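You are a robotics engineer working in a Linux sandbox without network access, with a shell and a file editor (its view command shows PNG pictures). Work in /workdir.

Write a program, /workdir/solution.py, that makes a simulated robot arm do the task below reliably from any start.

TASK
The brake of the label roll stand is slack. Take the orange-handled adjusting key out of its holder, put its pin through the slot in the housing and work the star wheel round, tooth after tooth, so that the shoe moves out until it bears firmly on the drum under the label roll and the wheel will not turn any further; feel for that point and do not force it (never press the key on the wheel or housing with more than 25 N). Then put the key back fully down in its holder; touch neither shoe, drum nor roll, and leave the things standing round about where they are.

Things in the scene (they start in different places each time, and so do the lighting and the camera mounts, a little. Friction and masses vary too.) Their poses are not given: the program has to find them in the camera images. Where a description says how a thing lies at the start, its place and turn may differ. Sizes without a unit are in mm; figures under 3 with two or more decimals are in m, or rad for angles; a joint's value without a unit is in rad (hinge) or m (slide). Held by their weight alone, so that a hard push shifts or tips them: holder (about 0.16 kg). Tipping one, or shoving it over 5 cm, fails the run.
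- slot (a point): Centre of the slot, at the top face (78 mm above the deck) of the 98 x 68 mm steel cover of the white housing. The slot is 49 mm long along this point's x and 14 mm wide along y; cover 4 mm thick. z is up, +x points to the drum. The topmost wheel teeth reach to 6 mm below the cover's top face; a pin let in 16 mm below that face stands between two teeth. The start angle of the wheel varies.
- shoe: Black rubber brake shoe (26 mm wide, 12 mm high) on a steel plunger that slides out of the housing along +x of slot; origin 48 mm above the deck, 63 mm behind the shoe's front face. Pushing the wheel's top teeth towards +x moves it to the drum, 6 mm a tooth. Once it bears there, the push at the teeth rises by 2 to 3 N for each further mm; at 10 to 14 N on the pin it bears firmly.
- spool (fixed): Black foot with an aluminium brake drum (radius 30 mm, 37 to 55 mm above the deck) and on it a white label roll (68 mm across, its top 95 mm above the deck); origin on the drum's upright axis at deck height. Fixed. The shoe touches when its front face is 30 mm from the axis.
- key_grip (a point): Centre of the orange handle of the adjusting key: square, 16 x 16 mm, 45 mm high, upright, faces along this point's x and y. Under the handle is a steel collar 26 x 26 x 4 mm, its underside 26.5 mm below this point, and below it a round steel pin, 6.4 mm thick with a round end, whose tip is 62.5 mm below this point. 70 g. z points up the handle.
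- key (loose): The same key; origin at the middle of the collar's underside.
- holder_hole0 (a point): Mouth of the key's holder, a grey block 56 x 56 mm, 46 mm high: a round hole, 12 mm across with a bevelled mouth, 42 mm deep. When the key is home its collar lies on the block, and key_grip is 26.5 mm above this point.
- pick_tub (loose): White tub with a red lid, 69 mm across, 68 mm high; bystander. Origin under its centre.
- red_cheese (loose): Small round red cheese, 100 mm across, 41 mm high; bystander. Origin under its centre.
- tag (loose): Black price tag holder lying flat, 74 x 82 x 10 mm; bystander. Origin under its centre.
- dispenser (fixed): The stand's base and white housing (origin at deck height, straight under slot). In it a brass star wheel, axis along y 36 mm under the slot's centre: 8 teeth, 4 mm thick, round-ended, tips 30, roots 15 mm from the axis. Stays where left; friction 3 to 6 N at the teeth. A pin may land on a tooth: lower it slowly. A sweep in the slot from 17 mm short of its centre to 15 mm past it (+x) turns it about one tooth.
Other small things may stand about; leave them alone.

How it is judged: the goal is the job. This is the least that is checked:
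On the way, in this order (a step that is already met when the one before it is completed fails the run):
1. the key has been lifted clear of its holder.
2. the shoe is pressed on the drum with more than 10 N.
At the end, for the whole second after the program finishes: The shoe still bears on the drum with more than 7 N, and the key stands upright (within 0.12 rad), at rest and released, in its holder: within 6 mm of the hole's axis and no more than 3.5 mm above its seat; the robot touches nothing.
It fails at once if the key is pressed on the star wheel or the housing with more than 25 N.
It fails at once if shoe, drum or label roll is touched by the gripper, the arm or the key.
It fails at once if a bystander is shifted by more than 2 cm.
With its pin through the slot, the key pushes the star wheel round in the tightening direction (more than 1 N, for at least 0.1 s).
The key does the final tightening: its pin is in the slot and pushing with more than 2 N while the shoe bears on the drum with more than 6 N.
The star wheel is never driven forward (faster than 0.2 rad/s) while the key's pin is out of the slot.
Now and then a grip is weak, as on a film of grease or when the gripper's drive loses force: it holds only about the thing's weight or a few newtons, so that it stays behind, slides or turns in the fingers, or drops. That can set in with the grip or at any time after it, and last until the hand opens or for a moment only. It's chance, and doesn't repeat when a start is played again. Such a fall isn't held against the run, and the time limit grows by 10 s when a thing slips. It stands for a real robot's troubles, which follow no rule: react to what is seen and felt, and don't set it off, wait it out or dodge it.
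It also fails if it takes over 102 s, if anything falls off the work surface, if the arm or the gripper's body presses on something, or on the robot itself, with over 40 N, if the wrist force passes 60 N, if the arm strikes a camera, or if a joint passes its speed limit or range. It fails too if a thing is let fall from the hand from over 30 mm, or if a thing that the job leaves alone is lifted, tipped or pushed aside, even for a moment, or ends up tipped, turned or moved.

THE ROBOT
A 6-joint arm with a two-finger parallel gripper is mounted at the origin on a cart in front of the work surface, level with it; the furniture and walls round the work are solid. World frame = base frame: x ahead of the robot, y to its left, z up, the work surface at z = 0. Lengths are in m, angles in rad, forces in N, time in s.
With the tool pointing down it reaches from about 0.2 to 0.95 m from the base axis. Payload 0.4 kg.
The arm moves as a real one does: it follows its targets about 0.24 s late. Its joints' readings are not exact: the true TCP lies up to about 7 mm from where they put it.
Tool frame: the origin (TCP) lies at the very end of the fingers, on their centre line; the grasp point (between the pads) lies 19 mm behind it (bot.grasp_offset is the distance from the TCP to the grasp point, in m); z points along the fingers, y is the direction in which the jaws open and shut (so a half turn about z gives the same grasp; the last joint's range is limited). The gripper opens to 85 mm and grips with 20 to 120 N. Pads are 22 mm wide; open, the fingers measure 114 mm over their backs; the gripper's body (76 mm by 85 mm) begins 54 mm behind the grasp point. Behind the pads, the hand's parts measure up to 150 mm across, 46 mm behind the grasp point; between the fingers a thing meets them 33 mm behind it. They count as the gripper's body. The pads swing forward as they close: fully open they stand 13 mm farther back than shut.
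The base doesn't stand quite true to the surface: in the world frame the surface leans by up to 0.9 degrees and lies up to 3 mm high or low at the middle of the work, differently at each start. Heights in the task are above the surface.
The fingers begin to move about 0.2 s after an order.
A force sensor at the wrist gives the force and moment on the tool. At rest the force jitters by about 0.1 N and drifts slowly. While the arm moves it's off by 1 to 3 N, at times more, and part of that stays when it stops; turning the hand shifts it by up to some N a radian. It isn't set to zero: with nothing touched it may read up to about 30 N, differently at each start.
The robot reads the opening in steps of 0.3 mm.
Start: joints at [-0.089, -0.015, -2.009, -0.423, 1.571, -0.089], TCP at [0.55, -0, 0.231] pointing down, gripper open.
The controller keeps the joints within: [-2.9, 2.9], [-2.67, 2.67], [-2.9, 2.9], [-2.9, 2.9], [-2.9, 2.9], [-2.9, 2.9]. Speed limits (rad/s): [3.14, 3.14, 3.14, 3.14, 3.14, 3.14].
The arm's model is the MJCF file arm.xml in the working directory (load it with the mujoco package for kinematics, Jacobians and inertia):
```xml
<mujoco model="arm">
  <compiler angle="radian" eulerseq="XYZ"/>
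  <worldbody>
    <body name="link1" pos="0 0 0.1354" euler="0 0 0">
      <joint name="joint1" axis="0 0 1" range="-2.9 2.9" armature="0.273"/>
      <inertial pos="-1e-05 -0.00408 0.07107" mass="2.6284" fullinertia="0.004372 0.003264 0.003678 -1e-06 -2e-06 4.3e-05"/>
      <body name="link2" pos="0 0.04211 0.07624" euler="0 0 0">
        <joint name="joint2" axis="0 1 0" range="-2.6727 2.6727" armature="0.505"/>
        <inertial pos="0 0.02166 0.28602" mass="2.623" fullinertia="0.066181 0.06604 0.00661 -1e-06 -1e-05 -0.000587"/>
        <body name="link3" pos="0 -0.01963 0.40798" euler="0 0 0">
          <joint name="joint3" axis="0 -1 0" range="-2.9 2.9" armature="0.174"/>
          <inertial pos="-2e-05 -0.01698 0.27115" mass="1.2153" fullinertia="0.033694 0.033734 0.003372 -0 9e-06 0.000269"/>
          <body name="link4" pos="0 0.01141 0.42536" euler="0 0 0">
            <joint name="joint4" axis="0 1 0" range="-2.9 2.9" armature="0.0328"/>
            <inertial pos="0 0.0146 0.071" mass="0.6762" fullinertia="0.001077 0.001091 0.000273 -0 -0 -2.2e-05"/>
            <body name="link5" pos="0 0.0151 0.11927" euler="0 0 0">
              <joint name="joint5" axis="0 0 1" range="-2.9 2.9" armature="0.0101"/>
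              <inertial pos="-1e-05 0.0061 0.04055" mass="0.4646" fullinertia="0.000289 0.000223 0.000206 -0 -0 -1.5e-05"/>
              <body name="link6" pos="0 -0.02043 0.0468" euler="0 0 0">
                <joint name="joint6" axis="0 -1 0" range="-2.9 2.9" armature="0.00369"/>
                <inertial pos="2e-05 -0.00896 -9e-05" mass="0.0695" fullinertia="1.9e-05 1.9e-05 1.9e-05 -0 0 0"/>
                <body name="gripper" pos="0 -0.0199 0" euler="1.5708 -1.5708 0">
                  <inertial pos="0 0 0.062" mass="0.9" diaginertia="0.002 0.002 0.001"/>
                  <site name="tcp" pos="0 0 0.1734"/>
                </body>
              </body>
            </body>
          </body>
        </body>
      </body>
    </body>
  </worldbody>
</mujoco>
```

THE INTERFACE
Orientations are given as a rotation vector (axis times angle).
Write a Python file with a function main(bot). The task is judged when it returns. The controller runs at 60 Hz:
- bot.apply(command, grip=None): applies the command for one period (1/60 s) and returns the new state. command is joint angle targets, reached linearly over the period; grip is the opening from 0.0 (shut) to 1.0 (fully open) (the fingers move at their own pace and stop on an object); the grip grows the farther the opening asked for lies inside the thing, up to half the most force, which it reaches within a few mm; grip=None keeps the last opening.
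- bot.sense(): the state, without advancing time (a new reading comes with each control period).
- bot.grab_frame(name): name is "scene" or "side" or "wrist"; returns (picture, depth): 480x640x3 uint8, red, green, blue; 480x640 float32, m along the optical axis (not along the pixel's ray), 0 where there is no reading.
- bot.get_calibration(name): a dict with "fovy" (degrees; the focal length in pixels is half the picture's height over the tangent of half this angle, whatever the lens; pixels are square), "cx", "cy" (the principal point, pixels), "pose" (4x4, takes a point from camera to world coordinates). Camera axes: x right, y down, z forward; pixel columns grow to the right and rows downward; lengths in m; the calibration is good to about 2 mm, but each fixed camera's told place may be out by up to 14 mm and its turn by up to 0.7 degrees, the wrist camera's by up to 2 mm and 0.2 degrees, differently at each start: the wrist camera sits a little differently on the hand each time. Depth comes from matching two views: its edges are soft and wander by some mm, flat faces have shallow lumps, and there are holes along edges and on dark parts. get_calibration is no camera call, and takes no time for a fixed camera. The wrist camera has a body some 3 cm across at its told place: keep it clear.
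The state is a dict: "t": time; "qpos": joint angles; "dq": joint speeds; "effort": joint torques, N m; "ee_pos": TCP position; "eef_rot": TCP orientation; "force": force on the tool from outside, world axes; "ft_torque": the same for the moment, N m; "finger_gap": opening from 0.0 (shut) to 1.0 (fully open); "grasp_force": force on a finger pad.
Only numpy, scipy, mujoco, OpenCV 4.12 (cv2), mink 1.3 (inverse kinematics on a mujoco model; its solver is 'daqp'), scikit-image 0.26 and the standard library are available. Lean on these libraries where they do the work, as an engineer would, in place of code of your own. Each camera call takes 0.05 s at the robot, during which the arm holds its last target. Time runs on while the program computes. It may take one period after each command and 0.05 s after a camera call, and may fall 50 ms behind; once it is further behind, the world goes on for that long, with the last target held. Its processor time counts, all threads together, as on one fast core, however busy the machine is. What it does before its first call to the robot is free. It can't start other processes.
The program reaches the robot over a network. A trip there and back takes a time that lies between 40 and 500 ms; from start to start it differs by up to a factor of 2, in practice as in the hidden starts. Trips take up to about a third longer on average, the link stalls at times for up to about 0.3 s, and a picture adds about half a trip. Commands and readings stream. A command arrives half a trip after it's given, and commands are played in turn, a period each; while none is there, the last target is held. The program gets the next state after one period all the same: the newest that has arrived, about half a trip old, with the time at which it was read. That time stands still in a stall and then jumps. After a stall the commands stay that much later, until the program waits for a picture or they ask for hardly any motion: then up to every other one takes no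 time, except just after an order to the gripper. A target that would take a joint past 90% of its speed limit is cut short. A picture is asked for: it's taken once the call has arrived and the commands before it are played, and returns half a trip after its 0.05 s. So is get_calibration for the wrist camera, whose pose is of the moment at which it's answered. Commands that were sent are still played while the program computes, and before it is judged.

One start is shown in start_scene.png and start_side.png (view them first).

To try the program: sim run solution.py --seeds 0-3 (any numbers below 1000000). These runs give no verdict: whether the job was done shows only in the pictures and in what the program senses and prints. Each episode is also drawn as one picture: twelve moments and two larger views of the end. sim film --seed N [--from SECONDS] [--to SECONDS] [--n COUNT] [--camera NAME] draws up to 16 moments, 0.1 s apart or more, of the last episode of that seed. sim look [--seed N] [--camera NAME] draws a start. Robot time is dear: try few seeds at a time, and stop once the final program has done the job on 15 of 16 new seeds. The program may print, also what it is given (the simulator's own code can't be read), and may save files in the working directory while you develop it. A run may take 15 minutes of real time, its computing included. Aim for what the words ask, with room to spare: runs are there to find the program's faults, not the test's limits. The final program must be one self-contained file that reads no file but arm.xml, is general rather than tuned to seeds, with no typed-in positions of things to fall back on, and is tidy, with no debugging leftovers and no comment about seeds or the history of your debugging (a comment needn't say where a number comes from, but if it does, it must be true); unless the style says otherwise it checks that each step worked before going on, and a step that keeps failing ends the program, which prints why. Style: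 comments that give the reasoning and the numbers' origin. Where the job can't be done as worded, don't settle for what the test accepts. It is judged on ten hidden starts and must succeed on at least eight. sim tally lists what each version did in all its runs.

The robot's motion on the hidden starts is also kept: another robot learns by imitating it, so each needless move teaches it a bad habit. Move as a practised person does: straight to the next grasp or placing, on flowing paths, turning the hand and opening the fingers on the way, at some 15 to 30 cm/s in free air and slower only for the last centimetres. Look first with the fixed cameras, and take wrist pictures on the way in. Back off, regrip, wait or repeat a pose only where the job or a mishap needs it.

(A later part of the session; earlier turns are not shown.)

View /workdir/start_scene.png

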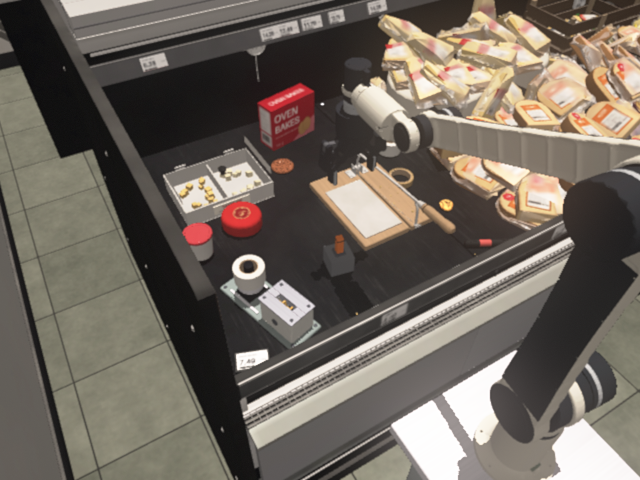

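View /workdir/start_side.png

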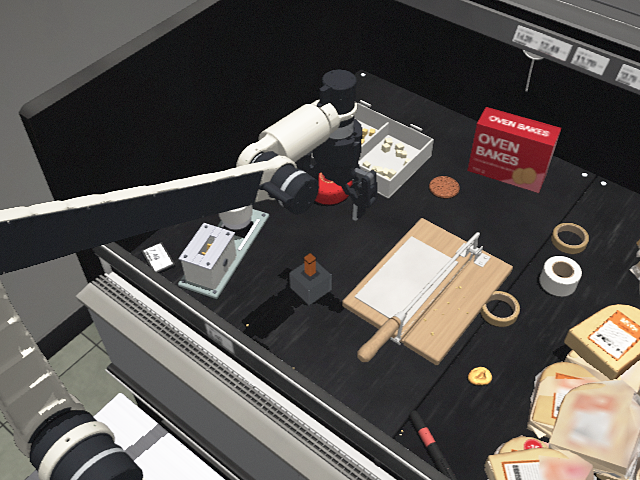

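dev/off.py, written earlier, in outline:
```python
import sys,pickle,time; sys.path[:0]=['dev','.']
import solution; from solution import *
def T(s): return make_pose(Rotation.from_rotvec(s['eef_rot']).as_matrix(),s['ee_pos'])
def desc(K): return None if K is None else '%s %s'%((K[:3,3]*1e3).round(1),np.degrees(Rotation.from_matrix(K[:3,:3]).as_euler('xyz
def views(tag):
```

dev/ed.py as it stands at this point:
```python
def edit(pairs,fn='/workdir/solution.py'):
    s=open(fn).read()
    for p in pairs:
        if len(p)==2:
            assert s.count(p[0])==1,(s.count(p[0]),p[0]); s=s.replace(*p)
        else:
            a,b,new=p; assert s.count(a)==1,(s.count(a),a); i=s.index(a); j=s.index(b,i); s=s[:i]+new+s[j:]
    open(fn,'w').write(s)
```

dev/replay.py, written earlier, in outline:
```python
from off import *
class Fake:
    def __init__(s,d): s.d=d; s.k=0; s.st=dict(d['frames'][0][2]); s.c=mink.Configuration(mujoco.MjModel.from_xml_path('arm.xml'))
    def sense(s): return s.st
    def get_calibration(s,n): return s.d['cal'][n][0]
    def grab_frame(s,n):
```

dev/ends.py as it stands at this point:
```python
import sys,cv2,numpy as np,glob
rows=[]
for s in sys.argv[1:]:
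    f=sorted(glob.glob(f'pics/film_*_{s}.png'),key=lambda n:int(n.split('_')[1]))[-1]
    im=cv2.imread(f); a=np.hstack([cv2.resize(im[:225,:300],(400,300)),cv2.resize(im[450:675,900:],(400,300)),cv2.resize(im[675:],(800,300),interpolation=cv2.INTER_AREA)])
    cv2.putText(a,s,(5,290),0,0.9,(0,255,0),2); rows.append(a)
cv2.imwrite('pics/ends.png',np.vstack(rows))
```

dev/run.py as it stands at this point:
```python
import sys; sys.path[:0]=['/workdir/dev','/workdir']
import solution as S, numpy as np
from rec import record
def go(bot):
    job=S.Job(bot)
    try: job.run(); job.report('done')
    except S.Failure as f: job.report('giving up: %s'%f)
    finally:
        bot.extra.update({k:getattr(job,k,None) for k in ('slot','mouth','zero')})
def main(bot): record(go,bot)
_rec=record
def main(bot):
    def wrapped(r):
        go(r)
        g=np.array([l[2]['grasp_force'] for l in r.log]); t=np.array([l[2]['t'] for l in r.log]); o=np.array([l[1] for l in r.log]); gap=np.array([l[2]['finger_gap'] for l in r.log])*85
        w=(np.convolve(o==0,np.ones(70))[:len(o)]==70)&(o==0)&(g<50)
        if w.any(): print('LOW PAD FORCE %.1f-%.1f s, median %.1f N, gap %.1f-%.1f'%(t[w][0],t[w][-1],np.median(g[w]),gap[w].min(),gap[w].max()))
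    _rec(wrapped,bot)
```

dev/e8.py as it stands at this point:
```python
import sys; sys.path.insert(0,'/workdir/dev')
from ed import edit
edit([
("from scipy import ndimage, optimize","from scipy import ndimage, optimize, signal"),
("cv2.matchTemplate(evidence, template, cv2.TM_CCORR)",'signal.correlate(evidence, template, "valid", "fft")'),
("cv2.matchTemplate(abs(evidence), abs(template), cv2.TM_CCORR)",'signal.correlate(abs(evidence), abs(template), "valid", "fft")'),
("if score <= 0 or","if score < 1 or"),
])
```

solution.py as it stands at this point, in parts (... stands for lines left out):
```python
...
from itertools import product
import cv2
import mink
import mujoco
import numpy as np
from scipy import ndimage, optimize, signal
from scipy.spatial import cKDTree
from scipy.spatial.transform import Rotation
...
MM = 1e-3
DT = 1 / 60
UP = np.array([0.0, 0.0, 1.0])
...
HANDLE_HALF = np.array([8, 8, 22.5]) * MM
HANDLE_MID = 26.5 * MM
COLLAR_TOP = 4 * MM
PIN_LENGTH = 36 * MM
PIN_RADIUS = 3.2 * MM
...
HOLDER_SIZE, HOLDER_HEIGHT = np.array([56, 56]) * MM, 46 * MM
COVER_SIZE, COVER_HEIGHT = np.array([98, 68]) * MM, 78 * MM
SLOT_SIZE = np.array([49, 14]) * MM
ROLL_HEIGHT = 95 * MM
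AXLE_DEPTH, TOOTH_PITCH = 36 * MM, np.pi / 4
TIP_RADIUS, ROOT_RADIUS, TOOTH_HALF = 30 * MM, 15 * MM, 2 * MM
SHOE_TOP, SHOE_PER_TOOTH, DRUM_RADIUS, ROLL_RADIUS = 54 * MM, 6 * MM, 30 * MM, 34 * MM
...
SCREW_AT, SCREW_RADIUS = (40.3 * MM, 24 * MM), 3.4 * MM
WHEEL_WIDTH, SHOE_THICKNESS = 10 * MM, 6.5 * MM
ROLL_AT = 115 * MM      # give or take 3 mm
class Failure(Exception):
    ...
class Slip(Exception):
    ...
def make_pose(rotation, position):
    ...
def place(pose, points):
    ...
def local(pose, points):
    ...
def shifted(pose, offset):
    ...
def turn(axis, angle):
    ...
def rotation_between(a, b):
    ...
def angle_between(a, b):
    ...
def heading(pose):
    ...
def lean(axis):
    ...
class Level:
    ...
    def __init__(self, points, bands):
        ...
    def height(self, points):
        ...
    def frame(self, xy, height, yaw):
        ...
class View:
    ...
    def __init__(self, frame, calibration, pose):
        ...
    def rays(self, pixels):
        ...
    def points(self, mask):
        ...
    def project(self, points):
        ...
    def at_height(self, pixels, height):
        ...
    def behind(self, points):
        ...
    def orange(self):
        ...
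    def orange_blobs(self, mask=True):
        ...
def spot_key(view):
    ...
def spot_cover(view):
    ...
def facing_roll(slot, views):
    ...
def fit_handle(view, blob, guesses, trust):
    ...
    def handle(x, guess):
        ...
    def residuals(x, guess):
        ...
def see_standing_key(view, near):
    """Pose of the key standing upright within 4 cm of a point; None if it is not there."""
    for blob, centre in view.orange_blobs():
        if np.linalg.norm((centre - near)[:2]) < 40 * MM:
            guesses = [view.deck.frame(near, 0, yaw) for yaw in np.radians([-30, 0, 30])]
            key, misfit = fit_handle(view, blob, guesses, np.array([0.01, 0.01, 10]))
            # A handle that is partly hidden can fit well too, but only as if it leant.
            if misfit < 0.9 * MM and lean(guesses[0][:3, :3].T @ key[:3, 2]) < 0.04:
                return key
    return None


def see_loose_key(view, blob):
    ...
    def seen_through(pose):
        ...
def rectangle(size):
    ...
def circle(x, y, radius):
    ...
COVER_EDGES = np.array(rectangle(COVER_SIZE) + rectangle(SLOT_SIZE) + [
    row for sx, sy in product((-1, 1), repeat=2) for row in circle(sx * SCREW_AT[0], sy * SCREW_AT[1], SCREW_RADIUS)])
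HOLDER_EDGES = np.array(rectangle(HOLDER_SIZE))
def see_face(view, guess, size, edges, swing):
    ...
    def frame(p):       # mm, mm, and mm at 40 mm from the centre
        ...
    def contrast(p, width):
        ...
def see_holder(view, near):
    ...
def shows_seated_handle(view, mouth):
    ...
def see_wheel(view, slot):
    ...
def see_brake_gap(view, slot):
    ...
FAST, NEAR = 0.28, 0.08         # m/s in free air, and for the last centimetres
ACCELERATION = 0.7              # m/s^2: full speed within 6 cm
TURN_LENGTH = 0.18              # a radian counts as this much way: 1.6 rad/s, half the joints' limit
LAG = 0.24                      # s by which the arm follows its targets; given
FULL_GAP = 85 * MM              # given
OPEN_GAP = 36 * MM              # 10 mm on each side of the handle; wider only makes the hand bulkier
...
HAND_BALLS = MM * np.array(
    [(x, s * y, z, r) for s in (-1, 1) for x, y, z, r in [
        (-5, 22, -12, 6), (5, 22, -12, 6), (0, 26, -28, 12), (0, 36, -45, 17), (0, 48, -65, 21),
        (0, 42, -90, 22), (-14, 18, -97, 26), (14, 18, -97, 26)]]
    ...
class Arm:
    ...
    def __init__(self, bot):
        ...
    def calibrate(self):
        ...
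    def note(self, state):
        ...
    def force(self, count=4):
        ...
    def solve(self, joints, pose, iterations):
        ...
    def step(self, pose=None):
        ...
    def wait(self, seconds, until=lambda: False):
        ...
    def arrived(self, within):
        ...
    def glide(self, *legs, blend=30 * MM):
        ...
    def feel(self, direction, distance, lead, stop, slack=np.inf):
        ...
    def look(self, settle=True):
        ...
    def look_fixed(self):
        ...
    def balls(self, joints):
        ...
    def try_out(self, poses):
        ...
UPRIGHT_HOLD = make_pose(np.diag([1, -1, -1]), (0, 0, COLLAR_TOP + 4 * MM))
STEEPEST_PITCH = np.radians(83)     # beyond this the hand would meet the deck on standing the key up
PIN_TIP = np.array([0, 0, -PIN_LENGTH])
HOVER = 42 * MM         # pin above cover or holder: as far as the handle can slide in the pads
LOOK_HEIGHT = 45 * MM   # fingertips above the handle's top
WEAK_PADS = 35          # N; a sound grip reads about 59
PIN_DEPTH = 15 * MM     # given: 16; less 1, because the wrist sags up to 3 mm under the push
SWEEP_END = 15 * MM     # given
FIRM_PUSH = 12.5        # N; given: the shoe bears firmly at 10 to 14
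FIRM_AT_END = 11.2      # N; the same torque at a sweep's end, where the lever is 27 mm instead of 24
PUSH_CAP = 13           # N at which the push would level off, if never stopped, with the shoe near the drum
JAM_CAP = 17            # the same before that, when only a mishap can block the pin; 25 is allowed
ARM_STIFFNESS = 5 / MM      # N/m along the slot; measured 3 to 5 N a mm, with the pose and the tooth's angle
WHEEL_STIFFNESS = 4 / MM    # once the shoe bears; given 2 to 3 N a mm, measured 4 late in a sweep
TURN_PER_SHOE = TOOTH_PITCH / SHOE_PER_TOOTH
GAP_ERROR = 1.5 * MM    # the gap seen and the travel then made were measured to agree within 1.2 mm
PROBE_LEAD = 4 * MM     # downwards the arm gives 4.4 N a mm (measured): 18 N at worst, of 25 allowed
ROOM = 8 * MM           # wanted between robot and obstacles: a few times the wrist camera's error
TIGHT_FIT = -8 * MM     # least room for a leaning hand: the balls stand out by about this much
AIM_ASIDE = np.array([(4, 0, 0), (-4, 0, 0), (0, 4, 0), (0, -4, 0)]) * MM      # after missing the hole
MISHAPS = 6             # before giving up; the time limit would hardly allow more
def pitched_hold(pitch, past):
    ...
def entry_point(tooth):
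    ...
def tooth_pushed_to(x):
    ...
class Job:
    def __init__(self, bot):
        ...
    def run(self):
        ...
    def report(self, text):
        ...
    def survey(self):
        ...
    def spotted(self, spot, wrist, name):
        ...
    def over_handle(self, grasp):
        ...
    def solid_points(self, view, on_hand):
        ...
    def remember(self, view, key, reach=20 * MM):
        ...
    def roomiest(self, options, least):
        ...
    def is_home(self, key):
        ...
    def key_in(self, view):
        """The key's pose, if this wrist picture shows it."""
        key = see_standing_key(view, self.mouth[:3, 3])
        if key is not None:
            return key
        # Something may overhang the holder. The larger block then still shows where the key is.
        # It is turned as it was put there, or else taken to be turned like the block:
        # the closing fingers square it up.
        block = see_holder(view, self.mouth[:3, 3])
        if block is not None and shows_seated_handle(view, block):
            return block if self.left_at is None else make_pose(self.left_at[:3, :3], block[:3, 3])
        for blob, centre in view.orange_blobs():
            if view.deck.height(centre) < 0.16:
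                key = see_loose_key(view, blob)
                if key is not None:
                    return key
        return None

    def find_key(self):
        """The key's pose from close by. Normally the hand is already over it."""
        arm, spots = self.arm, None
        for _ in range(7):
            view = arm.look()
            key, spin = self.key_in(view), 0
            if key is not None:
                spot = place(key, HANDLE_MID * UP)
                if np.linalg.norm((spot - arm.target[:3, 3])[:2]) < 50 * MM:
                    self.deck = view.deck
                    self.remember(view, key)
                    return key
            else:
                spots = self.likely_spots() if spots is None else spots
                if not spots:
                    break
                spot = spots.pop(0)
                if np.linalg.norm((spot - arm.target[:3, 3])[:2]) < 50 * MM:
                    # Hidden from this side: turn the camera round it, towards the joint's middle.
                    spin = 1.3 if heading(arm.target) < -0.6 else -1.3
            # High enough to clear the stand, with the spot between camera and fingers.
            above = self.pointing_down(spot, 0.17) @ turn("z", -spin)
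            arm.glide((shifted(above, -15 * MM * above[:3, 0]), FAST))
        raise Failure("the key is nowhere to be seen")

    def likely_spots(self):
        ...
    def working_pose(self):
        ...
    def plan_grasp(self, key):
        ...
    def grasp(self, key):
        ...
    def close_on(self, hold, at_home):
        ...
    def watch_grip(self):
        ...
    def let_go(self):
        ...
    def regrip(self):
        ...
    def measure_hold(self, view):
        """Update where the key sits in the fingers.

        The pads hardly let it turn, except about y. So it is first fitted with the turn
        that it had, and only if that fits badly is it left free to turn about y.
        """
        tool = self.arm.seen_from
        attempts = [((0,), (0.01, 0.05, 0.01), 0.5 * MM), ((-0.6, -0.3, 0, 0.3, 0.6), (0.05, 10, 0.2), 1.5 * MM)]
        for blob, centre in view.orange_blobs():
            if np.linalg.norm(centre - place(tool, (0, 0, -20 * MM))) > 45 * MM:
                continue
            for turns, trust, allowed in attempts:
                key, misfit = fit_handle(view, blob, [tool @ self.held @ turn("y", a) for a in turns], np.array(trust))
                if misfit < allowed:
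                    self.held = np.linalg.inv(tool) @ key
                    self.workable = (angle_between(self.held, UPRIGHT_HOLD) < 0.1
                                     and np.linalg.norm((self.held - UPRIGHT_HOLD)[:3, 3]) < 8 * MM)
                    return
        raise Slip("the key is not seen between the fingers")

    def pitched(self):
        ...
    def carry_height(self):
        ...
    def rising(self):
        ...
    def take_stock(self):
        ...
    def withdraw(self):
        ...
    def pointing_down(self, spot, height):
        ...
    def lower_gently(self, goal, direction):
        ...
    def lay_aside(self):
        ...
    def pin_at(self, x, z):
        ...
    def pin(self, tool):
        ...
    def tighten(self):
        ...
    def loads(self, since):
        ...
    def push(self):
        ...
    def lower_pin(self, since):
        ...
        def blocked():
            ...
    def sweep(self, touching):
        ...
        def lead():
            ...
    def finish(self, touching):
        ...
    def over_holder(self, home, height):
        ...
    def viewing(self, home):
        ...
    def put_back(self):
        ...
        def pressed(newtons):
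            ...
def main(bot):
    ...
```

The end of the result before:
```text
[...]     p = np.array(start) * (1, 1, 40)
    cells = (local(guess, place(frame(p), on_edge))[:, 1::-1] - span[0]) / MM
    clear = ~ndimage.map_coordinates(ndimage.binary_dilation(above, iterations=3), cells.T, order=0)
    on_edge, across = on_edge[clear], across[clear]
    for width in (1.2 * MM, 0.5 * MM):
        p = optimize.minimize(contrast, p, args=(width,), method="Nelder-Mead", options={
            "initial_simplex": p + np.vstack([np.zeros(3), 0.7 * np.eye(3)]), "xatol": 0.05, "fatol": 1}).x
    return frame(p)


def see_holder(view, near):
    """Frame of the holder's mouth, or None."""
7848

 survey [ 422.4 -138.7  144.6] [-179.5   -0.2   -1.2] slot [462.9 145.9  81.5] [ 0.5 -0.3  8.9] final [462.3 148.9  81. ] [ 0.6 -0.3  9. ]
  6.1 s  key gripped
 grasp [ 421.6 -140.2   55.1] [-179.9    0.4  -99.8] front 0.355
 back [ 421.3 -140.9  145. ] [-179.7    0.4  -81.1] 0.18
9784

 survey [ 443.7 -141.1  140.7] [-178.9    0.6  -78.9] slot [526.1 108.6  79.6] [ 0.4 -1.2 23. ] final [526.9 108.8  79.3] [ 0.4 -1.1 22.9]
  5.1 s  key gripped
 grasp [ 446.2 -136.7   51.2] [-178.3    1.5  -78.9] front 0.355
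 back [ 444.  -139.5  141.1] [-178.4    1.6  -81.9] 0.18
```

```bash
cd /workdir && cat > dev/t25.py <<'EOF'
from off import *
import glob
for f in sorted(glob.glob('data/run_*.pkl')):
    tag=f[9:-4]; d,V,Ts=views(tag); m=d['extra'].get('mouth')
    if m is None: continue
    for i,v in V.items():
        if d['frames'][i][0]!='wrist' or i==2 or np.linalg.norm((Ts[i]-m)[:2,3])>0.05 or d['frames'][i][2]['finger_gap']<.3: continue
        b=see_holder(v,m[:3,3]); k=see_standing_key(v,m[:3,3])
        if b is None: print(tag,i,'no block'); continue
        e=None if k is None else (local(b,k[:3,3])*1e3).round(1)
        mis=[round(fit_handle(v,bl,[v.deck.frame(m[:3,3],0,y) for y in np.radians([-30,0,30])],np.array([.01,.01,10]))[1]*1e3,2) for bl,c in v.orange_blobs() if np.linalg.norm((c-m[:3,3])[:2])<.04]
        print(tag,i,e,mis,shows_seated_handle(v,b),None if k is None else round((np.degrees(heading(k)-heading(b))+45)%90-45))
EOF
python dev/t25.py
```

```text
1222 3 [-0.5 -0.2 -0.3] [np.float64(0.25)] True -4
1222 7 [-2.4  0.3 -0.1] [np.float64(0.33)] True -40
1222 10 [ 1.5 -1.  -0.5] [np.float64(0.29)] True 29
4377 3 [-0.4 -0.1 -0.3] [np.float64(0.17)] True -8
4377 6 [ 1.3 -1.4 -0.2] [np.float64(0.21)] True 22
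4377 8 [ 2.2 -0.1 -0.4] [np.float64(0.17)] True 10
4377 10 [-0.3  1.1 -0.2] [np.float64(0.18)] True 11
4738 3 [-0.2 -0.5 -0.2] [np.float64(0.46)] True 7
4738 12 None [np.float64(2.87)] True None
4738 15 None [np.float64(3.45)] True None
4811 3 [-0.1  0.7  0. ] [np.float64(0.3)] True -1
4811 5 [-2.2  0.8 -0. ] [np.float64(0.41)] True 0
4811 8 [ 1.   2.8 -0. ] [np.float64(0.32)] True 31
4880 3 [-0.7  0.4 -0.2] [np.float64(0.3)] True -7
4880 6 [ 1.2  0.2 -0.4] [np.float64(0.28)] True -45
5291 3 [-0.6  0.3 -0.2] [np.float64(0.23)] True 4
5291 6 [-0.  -0.3 -0.2] [np.float64(0.3)] True 41
6134 3 [-0.4 -0.2 -0.2] [np.float64(0.4)] True -10
6134 9 [-1.9 -1.2 -0.3] [np.float64(0.34)] True -34
6134 12 [-0.5  1.2 -0.2] [np.float64(0.47)] True 35
6696 3 [-0.9 -0.2 -0.5] [np.float64(0.27)] True 0
6696 6 None [np.float64(3.12)] True None
6960 3 [ 0.   0.6 -0.2] [np.float64(0.32)] True 13
6960 6 [ 1.5  0.2 -0. ] [np.float64(0.33)] True 24
7227 3 [-0.4  0.  -0.3] [np.float64(0.28)] True -1
7848 3 [-0.5 -0.3 -0.1] [np.float64(0.39)] True -9
7848 10 None [np.float64(0.92)] True None
8188 3 [-0.6 -0.6 -0.5] [np.float64(0.27)] True 11
8706 3 [-0.8 -0.1 -0.2] [np.float64(0.33)] True -4
8706 7 None [] False None
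8706 14 [ 0.6 -0.4 -0.3] [np.float64(0.34)] True 34
9436 3 [-0.2  0.8 -0.4] [np.float64(0.38)] True 0
9436 6 [-0.2 -0.2 -0.3] [np.float64(0.42)] True -7
9767 3 [-0.   0.3 -0.3] [np.float64(0.22)] True -8
9767 6 [ 0.4  2.4 -0.3] [np.float64(0.29)] True 1
9784 3 None [np.float64(0.9)] True None
9784 7 [-0.8  0.2 -0.3] [np.float64(0.29)] True -3
9784 12 [ 2.  -0.2 -0.5] [np.float64(0.32)] True -21
9838 3 [-0.6 -0.1 -0.3] [np.float64(0.22)] True 5
9838 6 None [] True None
9949 3 None [np.float64(2.37)] True None
9949 6 [ 1.3 -1.2 -0.1] [np.float64(0.24)] True -3
drop1 3 [-0.2  0.6  0.1] [np.float64(0.32)] True -1
drop2 3 [-0.3 -0.3  0.1] [np.float64(0.38)] True -12
drop3 3 [-0.6 -0.6 -0.5] [np.float64(0.27)] True 11
drop4 3 [-0.6 -0.1 -0.2] [np.float64(0.44)] True -4
drop4 7 None [] False None
hidden 3 None [np.float64(2.55)] True None
hidden 6 None [np.float64(2.29)] True None
jam 3 [-0.8 -0.1 -0.4] [np.float64(0.34)] True -6
jam 5 None [] False None
jam 10 [-0.3  0.2 -0.2] [np.float64(0.32)] True -43
```

```bash
cd /workdir && cat > dev/e9.py <<'EOF'
import sys; sys.path.insert(0,'/workdir/dev')
from ed import edit
edit([
("""            # A handle that is partly hidden can fit well too, but only as if it leant.
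            if misfit < 0.9 * MM and""","""            # Whole handles were measured to fit within 0.5 mm; a partly hidden one fits worse, or leaning.
            if misfit < 0.65 * MM and"""),
])
EOF
python dev/e9.py; python dev/t22.py | tail -1 | tail -c 20; python dev/replay.py 9784 | grep grasp; awk 'length>120{print FILENAME": "FNR}' solution.py; md5sum solution.py; sim run solution.py --seeds 219-220
```

```text
.0), '5291', 6)] 51
 grasp [ 446.2 -136.7   51.2] [-178.3    1.5  -78.9] front 0.355
c11a409362bc8cec8561d85a166424a5  solution.py
seed 219: ran (41.59 s, 0.35 s of it while the program computed)
  peaks (forces smoothed over 0.04 s; joint_speed as a share of its limit): {'wrist_N': 12.35, 'joint_speed': 0.49}
  printed:
      6.9 s  key gripped
      9.9 s  the shoe is 11 mm from the drum
     17.1 s  one tooth on, at 3.7 N
     23.4 s  one tooth on, at 7.0 N
     31.8 s  the shoe bears firmly, with 12.5 N on the pin
     38.4 s  key let go in its holder
     40.1 s  done: the shoe bears firmly and the key is home
seed 220: ran (36.28 s, 0.35 s of it while the program computed)
  peaks (forces smoothed over 0.04 s; joint_speed as a share of its limit): {'wrist_N': 12.44, 'joint_speed': 0.29}
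  printed:
      5.7 s  key gripped
      8.4 s  the shoe is 12 mm from the drum
     13.9 s  one tooth on, at 3.8 N
     18.6 s  one tooth on, at 3.8 N
     27.3 s  the shoe bears firmly, with 12.5 N on the pin
     33.3 s  key let go in its holder
     34.8 s  done: the shoe bears firmly and the key is home
seed 219 drawn, picture: /workdir/pics/film_85_219.png
seed 220 drawn, picture: /workdir/pics/film_85_220.png
2 run
```

```bash
cd /workdir && cat > dev/t26.py <<'EOF'
from off import *
import glob
c=mink.Configuration(mujoco.MjModel.from_xml_path('arm.xml'))
def fk(q): c.update(q); return c.get_transform_frame_to_world('tcp','site').as_matrix()
for f in sorted(glob.glob('data/run_*.pkl')):
    tag=f[9:-4]; d,V,Ts=views(tag); m=d['extra'].get('mouth')
    if m is None: continue
    s=d['frames'][3][2]; a=see_holder(V[2],m[:3,3]); b=see_holder(V[3],m[:3,3])
    corr=(fk(s['qpos']-.12*s['dq'])-fk(s['qpos']))[:3,3]*1e3
    print(tag,'correction',corr.round(1),'survey - close',None if a is None or b is None else ((a-b)[:3,3]*1e3).round(1))
from replay import Fake
d=pickle.load(open('data/run_9784.pkl','rb')); j=Job(Fake(d)); j.survey(); v=j.arm.look(); print(desc(j.mouth),desc(see_standing_key(v,j.mouth[:3,3])),desc(see_holder(v,j.mouth[:3,3])),desc(j.key_in(v)))
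EOF
python dev/t26.py
```

```text
1222 correction [ 0.6 -0.   0.5] survey - close [ 2.8 -0.4  2.1]
4377 correction [ 0.8 -0.5  1.1] survey - close [ 1.1 -0.8  2.3]
4738 correction [0.1 0.1 0.1] survey - close None
4811 correction [0.4 1.  0.1] survey - close [ 2.3  0.2 -0.2]
4880 correction [ 0.1 -0.   0.2] survey - close [-0.6 -0.2 -0.1]
5291 correction [0.2 0.1 0.2] survey - close None
6134 correction [0.4 0.2 0.4] survey - close [ 1.3 -0.1  1. ]
6696 correction [ 0.  -0.4  0.2] survey - close [ 0.4  1.  -0.9]
6960 correction [ 0.2 -0.1  0.3] survey - close [ 0.3 -1.3  0. ]
7227 correction [0.2 0.1 0.2] survey - close [1.5 0.3 0.6]
7848 correction [ 0.1 -0.2  0.1] survey - close None
8188 correction [-0.4 -1.4  0.1] survey - close [ 1.  -1.4 -0.1]
8706 correction [0.  1.2 0.3] survey - close [0.5 1.  1.3]
9436 correction [-0.2 -1.6  0.2] survey - close [-1.2  0.8  0.3]
9767 correction [ 0.  -0.2  0. ] survey - close [-2.5 -1.  -1.4]
9784 correction [1.5 2.8 0.2] survey - close [-0.3 -0.3 -0.2]
9838 correction [0.3 0.1 0.2] survey - close None
9949 correction [0.3 0.3 0.3] survey - close None
drop1 correction [-0.4 -1.   0. ] survey - close [ 1.5 -3.   0. ]
drop2 correction [0.2 0.2 0.2] survey - close [ 1.2 -0.1  0.7]
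drop3 correction [-0.4 -1.4  0.1] survey - close [ 1.  -1.4 -0.1]
drop4 correction [-0.   1.2  0.3] survey - close [0.5 1.2 1.5]
hidden correction [0.3 0.2 0.3] survey - close None
jam correction [0.  1.4 0.3] survey - close [0.4 1.2 1.5]
[ 443.8 -141.    42.7] [ 0.6 -1.1 11.1] None [ 446.4 -136.4   43.2] [ 1.5 -1.7 11.1] [ 446.4 -136.4   43.2] [ 1.5 -1.7 11.1]
```

```bash
cd /workdir && sim run solution.py --seeds 221-226 && python dev/ends.py 221 222 223 224 225 226
```

View /workdir/pics/ends.png

```text
seed 221: ran (41.33 s, 0.4 s of it while the program computed)
  peaks (forces smoothed over 0.04 s; joint_speed as a share of its limit): {'wrist_N': 12.54, 'joint_speed': 0.36}
  printed:
      5.7 s  key gripped
      8.2 s  the shoe is 16 mm from the drum
     13.7 s  one tooth on, at 4.2 N
     18.9 s  one tooth on, at 4.4 N
     24.3 s  one tooth on, at 4.6 N
     32.2 s  the shoe bears firmly, with 12.5 N on the pin
     38.2 s  key let go in its holder
     39.9 s  done: the shoe bears firmly and the key is home
seed 222: ran (34.34 s, 0.34 s of it while the program computed)
  peaks (forces smoothed over 0.04 s; joint_speed as a share of its limit): {'wrist_N': 14.25, 'joint_speed': 0.43}
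  printed:
      4.7 s  key gripped
      7.2 s  the shoe is 17 mm from the drum
     11.6 s  one tooth on, at 3.8 N
     15.9 s  one tooth on, at 4.1 N
     20.4 s  one tooth on, at 4.4 N
     25.9 s  the shoe bears firmly, with 12.6 N on the pin
     31.4 s  key let go in its holder
     32.9 s  done: the shoe bears firmly and the key is home
seed 223: ran (49.3 s, 0.81 s of it while the program computed)
  peaks (forces smoothed over 0.04 s; joint_speed as a share of its limit): {'wrist_N': 13.39, 'joint_speed': 0.52}
  printed:
      6.1 s  key gripped
      9.5 s  the shoe is 16 mm from the drum
     15.1 s  one tooth on, at 3.7 N
     20.6 s  one tooth on, at 4.1 N
     26.3 s  one tooth on, at 3.8 N
     32.5 s  the shoe bears firmly, with 12.6 N on the pin
     39.2 s  key let go in its holder
     47.8 s  done: the shoe bears firmly and the key is home
seed 224: ran (47.48 s, 0.63 s of it while the program computed)
  peaks (forces smoothed over 0.04 s; joint_speed as a share of its limit): {'wrist_N': 13.4, 'joint_speed': 0.49}
  printed:
      6.1 s  key gripped
      8.9 s  mishap: the key has shifted in the fingers
     15.5 s  key let go in its holder
     18.6 s  key gripped
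     21.4 s  the shoe is 17 mm from the drum
     25.6 s  one tooth on, at 4.5 N
     29.6 s  one tooth on, at 4.3 N
     33.7 s  one tooth on, at 4.6 N
     38.8 s  the shoe bears firmly, with 12.7 N on the pin
     44.6 s  key let go in its holder
     46.1 s  done: the shoe bears firmly and the key is home
seed 225: ran (35.0 s, 0.33 s of it while the program computed)
  peaks (forces smoothed over 0.04 s; joint_speed as a share of its limit): {'wrist_N': 12.89, 'joint_speed': 0.47}
  printed:
      5.3 s  key gripped
      7.7 s  the shoe is 17 mm from the drum
     12.2 s  one tooth on, at 5.0 N
     16.7 s  one tooth on, at 4.2 N
     21.2 s  one tooth on, at 4.3 N
     26.6 s  the shoe bears firmly, with 12.6 N on the pin
     32.1 s  key let go in its holder
     33.6 s  done: the shoe bears firmly and the key is home
seed 226: ran (31.56 s, 0.32 s of it while the program computed)
  peaks (forces smoothed over 0.04 s; joint_speed as a share of its limit): {'wrist_N': 12.99, 'joint_speed': 0.4}
  printed:
      5.2 s  key gripped
      7.9 s  the shoe is 14 mm from the drum
     13.2 s  one tooth on, at 4.0 N
     17.7 s  one tooth on, at 4.3 N
     22.7 s  the shoe bears firmly, with 12.6 N on the pin
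     28.6 s  key let go in its holder
     30.1 s  done: the shoe bears firmly and the key is home
seed 221 drawn, picture: /workdir/pics/film_91_221.png
seed 222 drawn, picture: /workdir/pics/film_91_222.png
seed 223 drawn, picture: /workdir/pics/film_91_223.png
seed 224 drawn, picture: /workdir/pics/film_91_224.png
seed 225 drawn, picture: /workdir/pics/film_91_225.png
seed 226 drawn, picture: /workdir/pics/film_91_226.png
6 run
```

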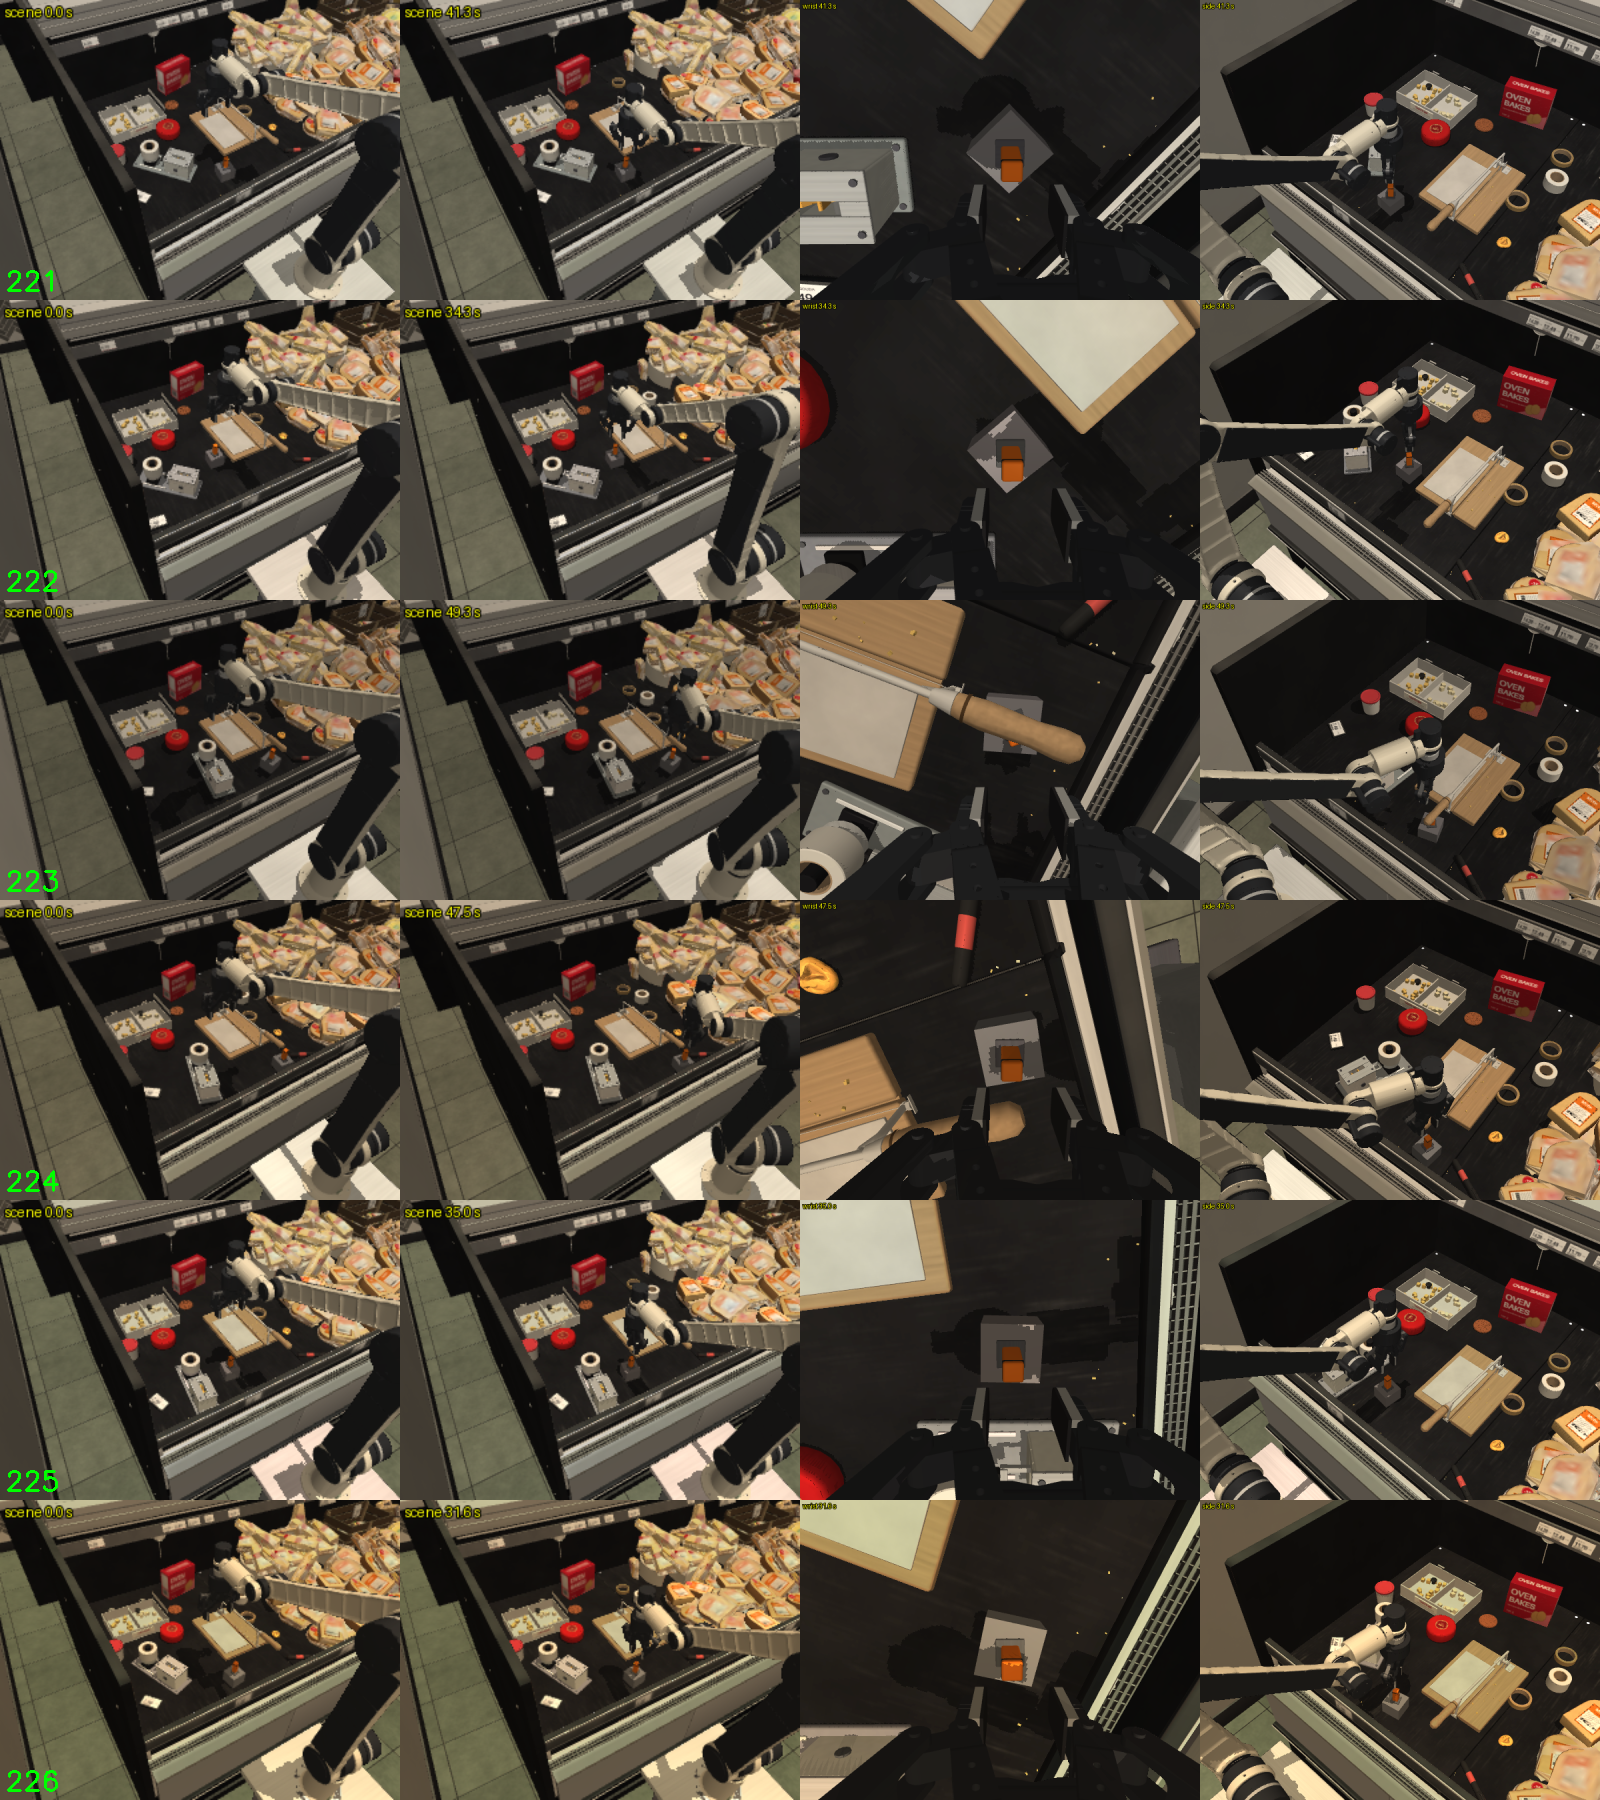

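```bash
cd /workdir && sim film --seed 223 --from 39.5 --to 49.3 --n 16 --camera wrist; sim film --seed 224 --from 3 --to 10.5 --n 16 --camera wrist
```

```text
picture: /workdir/pics/part_4_223.png
picture: /workdir/pics/part_5_224.png
```

View /workdir/pics/part_4_223.png

View /workdir/pics/part_5_224.png

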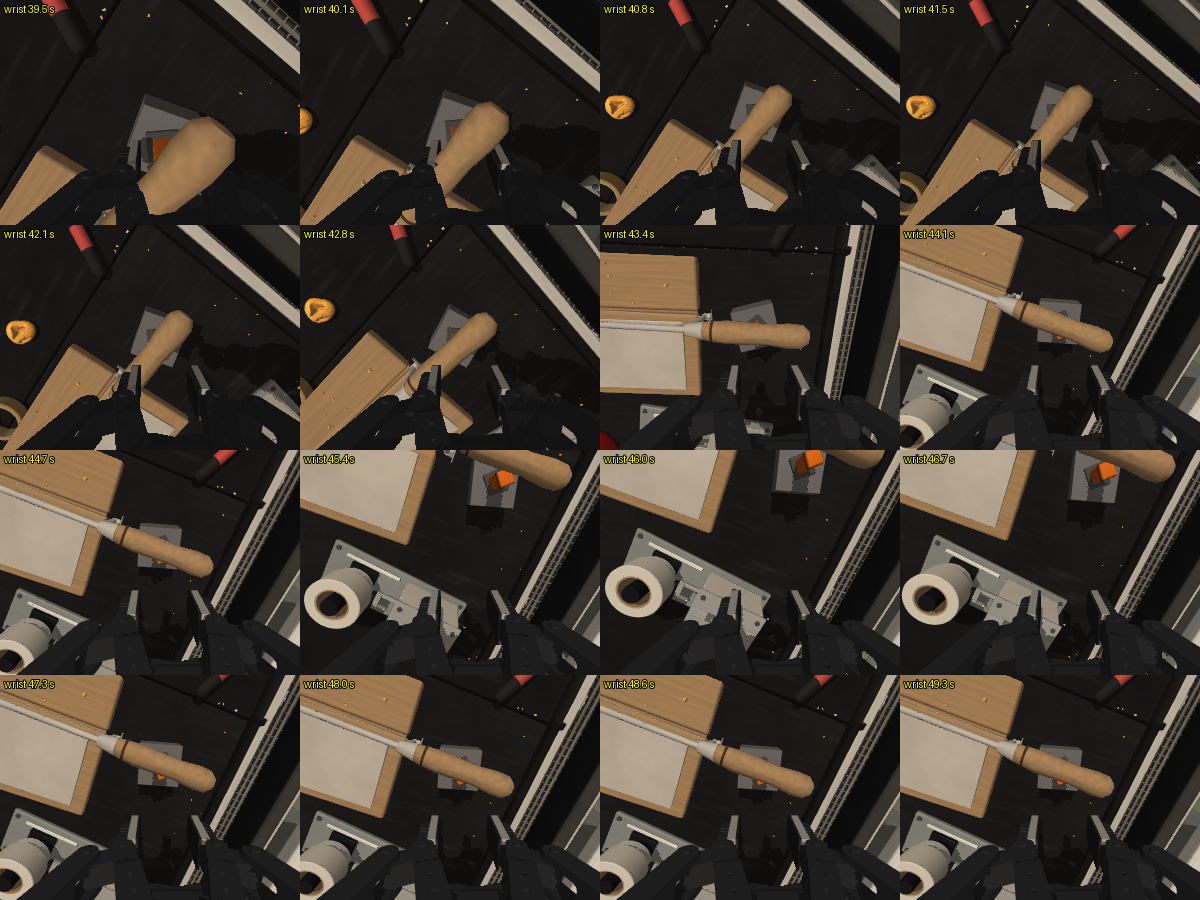

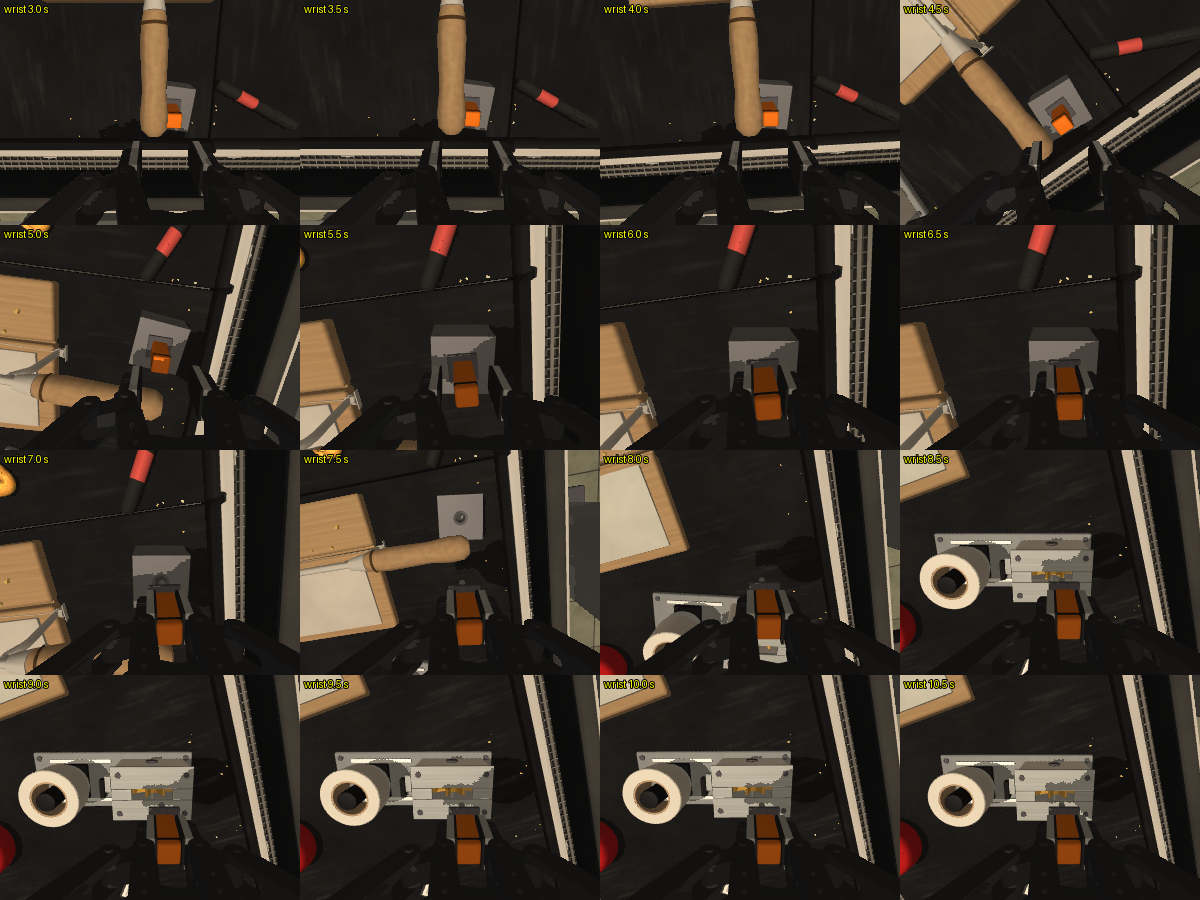

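```bash
cd /workdir && sim run dev/run.py --seeds 224 | tee /tmp/o.txt; TAG=$(grep -o 'tag [0-9]*' /tmp/o.txt | cut -d' ' -f2); cat > dev/t27.py <<'EOF'
from off import *
from replay import Fake
for tag in sys.argv[1:]:
    d,V,Ts=views(tag); m=d['extra']['mouth']; print(tag)
    for i,v in V.items():
        if d['frames'][i][0]!='wrist': continue
        s=d['frames'][i][2]
        if s['finger_gap']>.3:
            b=see_holder(v,m[:3,3])
            fits=[fit_handle(v,bl,[v.deck.frame(m[:3,3],0,y) for y in np.radians([-30,0,30])],np.array([.01,.01,10])) for bl,c in v.orange_blobs() if np.linalg.norm((c-m[:3,3])[:2])<.04]
            print(' ',i,'block',desc(b),[(desc(k),round(e*1e3,2)) for k,e in fits])
        else:
            j=Job(Fake(d)); j.held=UPRIGHT_HOLD; j.arm.seen_from=Ts[i]; j.measure_hold(v)
            print(' ',i,'tool',desc(Ts[i]),'held',desc(np.linalg.inv(UPRIGHT_HOLD)@j.held),j.workable,round(s['finger_gap']*85,1))
EOF
python dev/t27.py $TAG 9784 9949 hidden
```

```text
seed 224: ran (44.42 s, 0.52 s of it while the program computed)
  peaks (forces smoothed over 0.04 s; joint_speed as a share of its limit): {'wrist_N': 12.73, 'joint_speed': 0.49}
  printed:
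      6.0 s  key gripped
      8.9 s  the shoe is 18 mm from the drum
     13.0 s  one tooth on, at 4.5 N
     17.1 s  one tooth on, at 4.3 N
     21.1 s  one tooth on, at 3.9 N
     27.5 s  mishap: the fingers went from 15 to 18 mm
     30.1 s  the shoe is 0 mm from the drum
     35.5 s  the shoe bears firmly, with 12.5 N on the pin
     41.5 s  key let go in its holder
     42.9 s  done
    LOW PAD FORCE 6.6-28.0 s, median 17.6 N, gap 15.7-18.4
    tag 2910
seed 224 drawn, picture: /workdir/pics/film_92_224.png
1 run
2910
  2 block None []
  3 block [ 398.6 -197.2   50.5] [-0.   0.2 -8. ] [('[ 397.4 -197.2   50.3] [-0.5  1.2 -3.6]', np.float64(1.0))]
  4 tool [451.6 110.5 167.8] [ 179.8    0.1 -108.6] held [-4.7 -2.2 -1.3] [ 0.  -0.2  0. ] True 15.7
  5 tool [470.4 105.4 168.8] [ 179.7   -0.1 -108.5] held [-3.8 -2.5 -3.5] [-0.2 -1.4  0. ] True 15.2
  6 tool [454.9 113.2 171.6] [ 179.7    0.1 -108.5] held [-3.8 -2.5 -3.5] [-0.2 -1.4  0. ] True 15.2
  7 tool [ 400.6 -201.4  153.4] [-179.8    1.4 -108.2] held [-3.9 -2.5 -3.5] [-0.2 -1.2  0. ] True 15.2
  8 block [ 397.4 -192.5   51.8] [-0.3  0.3 -7.9] [('[ 398.9 -193.1   51.5] [  0.4   0.2 -18.2]', np.float64(0.25))]
9784
  2 block [ 443.9 -141.    42.8] [ 0.6 -1.1 11.1] []
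  3 block [ 444.1 -140.7   43. ] [ 0.7 -1.2 11.2] [('[ 443.5 -135.4   43. ] [ 7.6 -2.1 15.3]', np.float64(0.9))]
  4 tool [517.1 103.8 165.4] [-178.8    0.5  -67. ] held [11.7  0.5  1.1] [-0.2 -7.3 -0.1] False 15.2
  5 tool [517.4 104.3 168.9] [-178.8    0.4  -66.9] held [11.9  0.5  1.2] [-0.2 -7.6 -0.1] False 15.2
  6 tool [ 445.1 -152.1  142.3] [179.2   7.1  97.9] held [11.8  0.4  1.2] [-0.1 -7.6 -0.1] False 15.2
  7 block [ 446.4 -142.1   45.4] [ 0.9 -1.1 11.2] [('[ 445.6 -142.    45.1] [ 0.8 -1.   7.8]', np.float64(0.29))]
  8 tool [517.5 104.7 165.1] [-178.9    0.4  -66.8] held [-0.8  0.6 -2.4] [-0.   0.6 -0. ] True 15.2
  9 tool [ 443.8 -143.3  145. ] [-179.     0.2  -81.9] held [-0.9  0.7 -2.2] [-0.   0.6 -0. ] True 15.2
  10 tool [ 444.8 -148.6  164.3] [-179.1   -0.1  -82.1] held [-0.8  0.6 -2.3] [-0.   0.4 -0. ] True 15.2
  11 tool [ 445.9 -149.1  144.1] [-179.2   -1.3   -7.2] held [-0.9  0.6 -2.2] [ 0.   0.7 -0. ] True 15.2
  12 block [ 449.  -145.2   45. ] [ 0.5 -1.1 11.3] [('[ 451.  -145.    44.6] [ 0.8 -0.3 -9.3]', np.float64(0.32))]
9949
  2 block None []
  3 block [ 411.8 -191.5   50.8] [ -0.1  -1.  -14. ] [('[ 409.1 -194.6   50.8] [ 0.3  4.2 63.6]', np.float64(2.37))]
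  4 tool [436.2 234.9 167. ] [-179.3   -0.6  -62.4] held [-1.6 -0.7 -0.8] [0.  0.2 0. ] True 15.2
  5 tool [ 411.2 -191.7  151.2] [-179.    -0.2 -106.8] held [-1.5 -0.7 -0.8] [ 0. -0. -0.] True 15.2
  6 block [ 412.4 -189.9   53.9] [ -0.2  -1.1 -13.9] [('[ 413.4 -191.5   53.9] [  0.1  -1.1 -16.6]', np.float64(0.24))]
hidden
  2 block None []
  3 block [ 411.9 -191.3   50.9] [ -0.1  -1.  -13.9] [('[ 409.8 -193.8   50.7] [ -3.5  -0.2 -15.8]', np.float64(2.55))]
  6 block [ 412.8 -190.5   52.9] [ -0.2  -1.  -14. ] [('[ 410.6 -192.6   52.2] [ -2.9   0.1 -19.2]', np.float64(2.29))]
  7 block None []
  8 block [ 414.  -184.3   48.7] [  0.   -0.9 -12.3] []
```

```bash
cd /workdir && cat > dev/e10.py <<'EOF'
import sys; sys.path.insert(0,'/workdir/dev')
from ed import edit
edit([
("""                    self.workable = (angle_between(self.held, UPRIGHT_HOLD) < 0.1
                                     and np.linalg.norm((self.held - UPRIGHT_HOLD)[:3, 3]) < 8 * MM)
""","""                    # A twist about the pin does no harm; 9 mm aside, the pads still bear on 10 mm.
                    self.workable = (lean(-self.held[:3, 2]) < 0.1
                                     and abs(self.held - UPRIGHT_HOLD)[:3, 3].max() < 9 * MM)
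"""),
("""        if block is not None and shows_seated_handle(view, block):
""","""        if block is not None and (shows_seated_handle(view, block) or self.stands_as_at_start()):
"""),
("""    def find_key(self):
""","""    def stands_as_at_start(self):
        \"\"\"Whether a fixed camera, which sees in under an overhang, shows the key where it first stood.
        The 10 mm allow for the pin's play in the hole and for a nudged holder.\"\"\"
        for views in zip(self.fixed, self.arm.look_fixed()):
            before, now = map(spot_key, views)
            if before is not None and now is not None and np.linalg.norm(now - before) < 10 * MM:
                return True
        return False

    def find_key(self):
"""),
])
EOF
python dev/e10.py; awk 'length>120{print FILENAME": "FNR}' solution.py; md5sum solution.py; sim run solution.py --seeds 223-224
```

```text
568ac924ecc03bbd0ed64b0528149500  solution.py
seed 223: ran (43.28 s, 0.52 s of it while the program computed)
  peaks (forces smoothed over 0.04 s; joint_speed as a share of its limit): {'wrist_N': 13.41, 'joint_speed': 0.52}
  printed:
      6.0 s  key gripped
      9.5 s  the shoe is 16 mm from the drum
     15.1 s  one tooth on, at 3.7 N
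     20.6 s  one tooth on, at 4.0 N
     26.1 s  one tooth on, at 3.7 N
     32.5 s  the shoe bears firmly, with 12.6 N on the pin
     39.1 s  key let go in its holder
     40.7 s  done: the shoe bears firmly and the key is home
seed 224: ran (35.62 s, 0.28 s of it while the program computed)
  peaks (forces smoothed over 0.04 s; joint_speed as a share of its limit): {'wrist_N': 15.04, 'joint_speed': 0.48}
  printed:
      6.0 s  key gripped
      8.8 s  the shoe is 18 mm from the drum
     13.0 s  one tooth on, at 6.1 N
     17.5 s  one tooth on, at 5.5 N
     22.0 s  one tooth on, at 5.3 N
     26.9 s  the shoe bears firmly, with 12.7 N on the pin
     32.8 s  key let go in its holder
     34.2 s  done: the shoe bears firmly and the key is home
seed 223 drawn, picture: /workdir/pics/film_94_223.png
seed 224 drawn, picture: /workdir/pics/film_94_224.png
2 run
```

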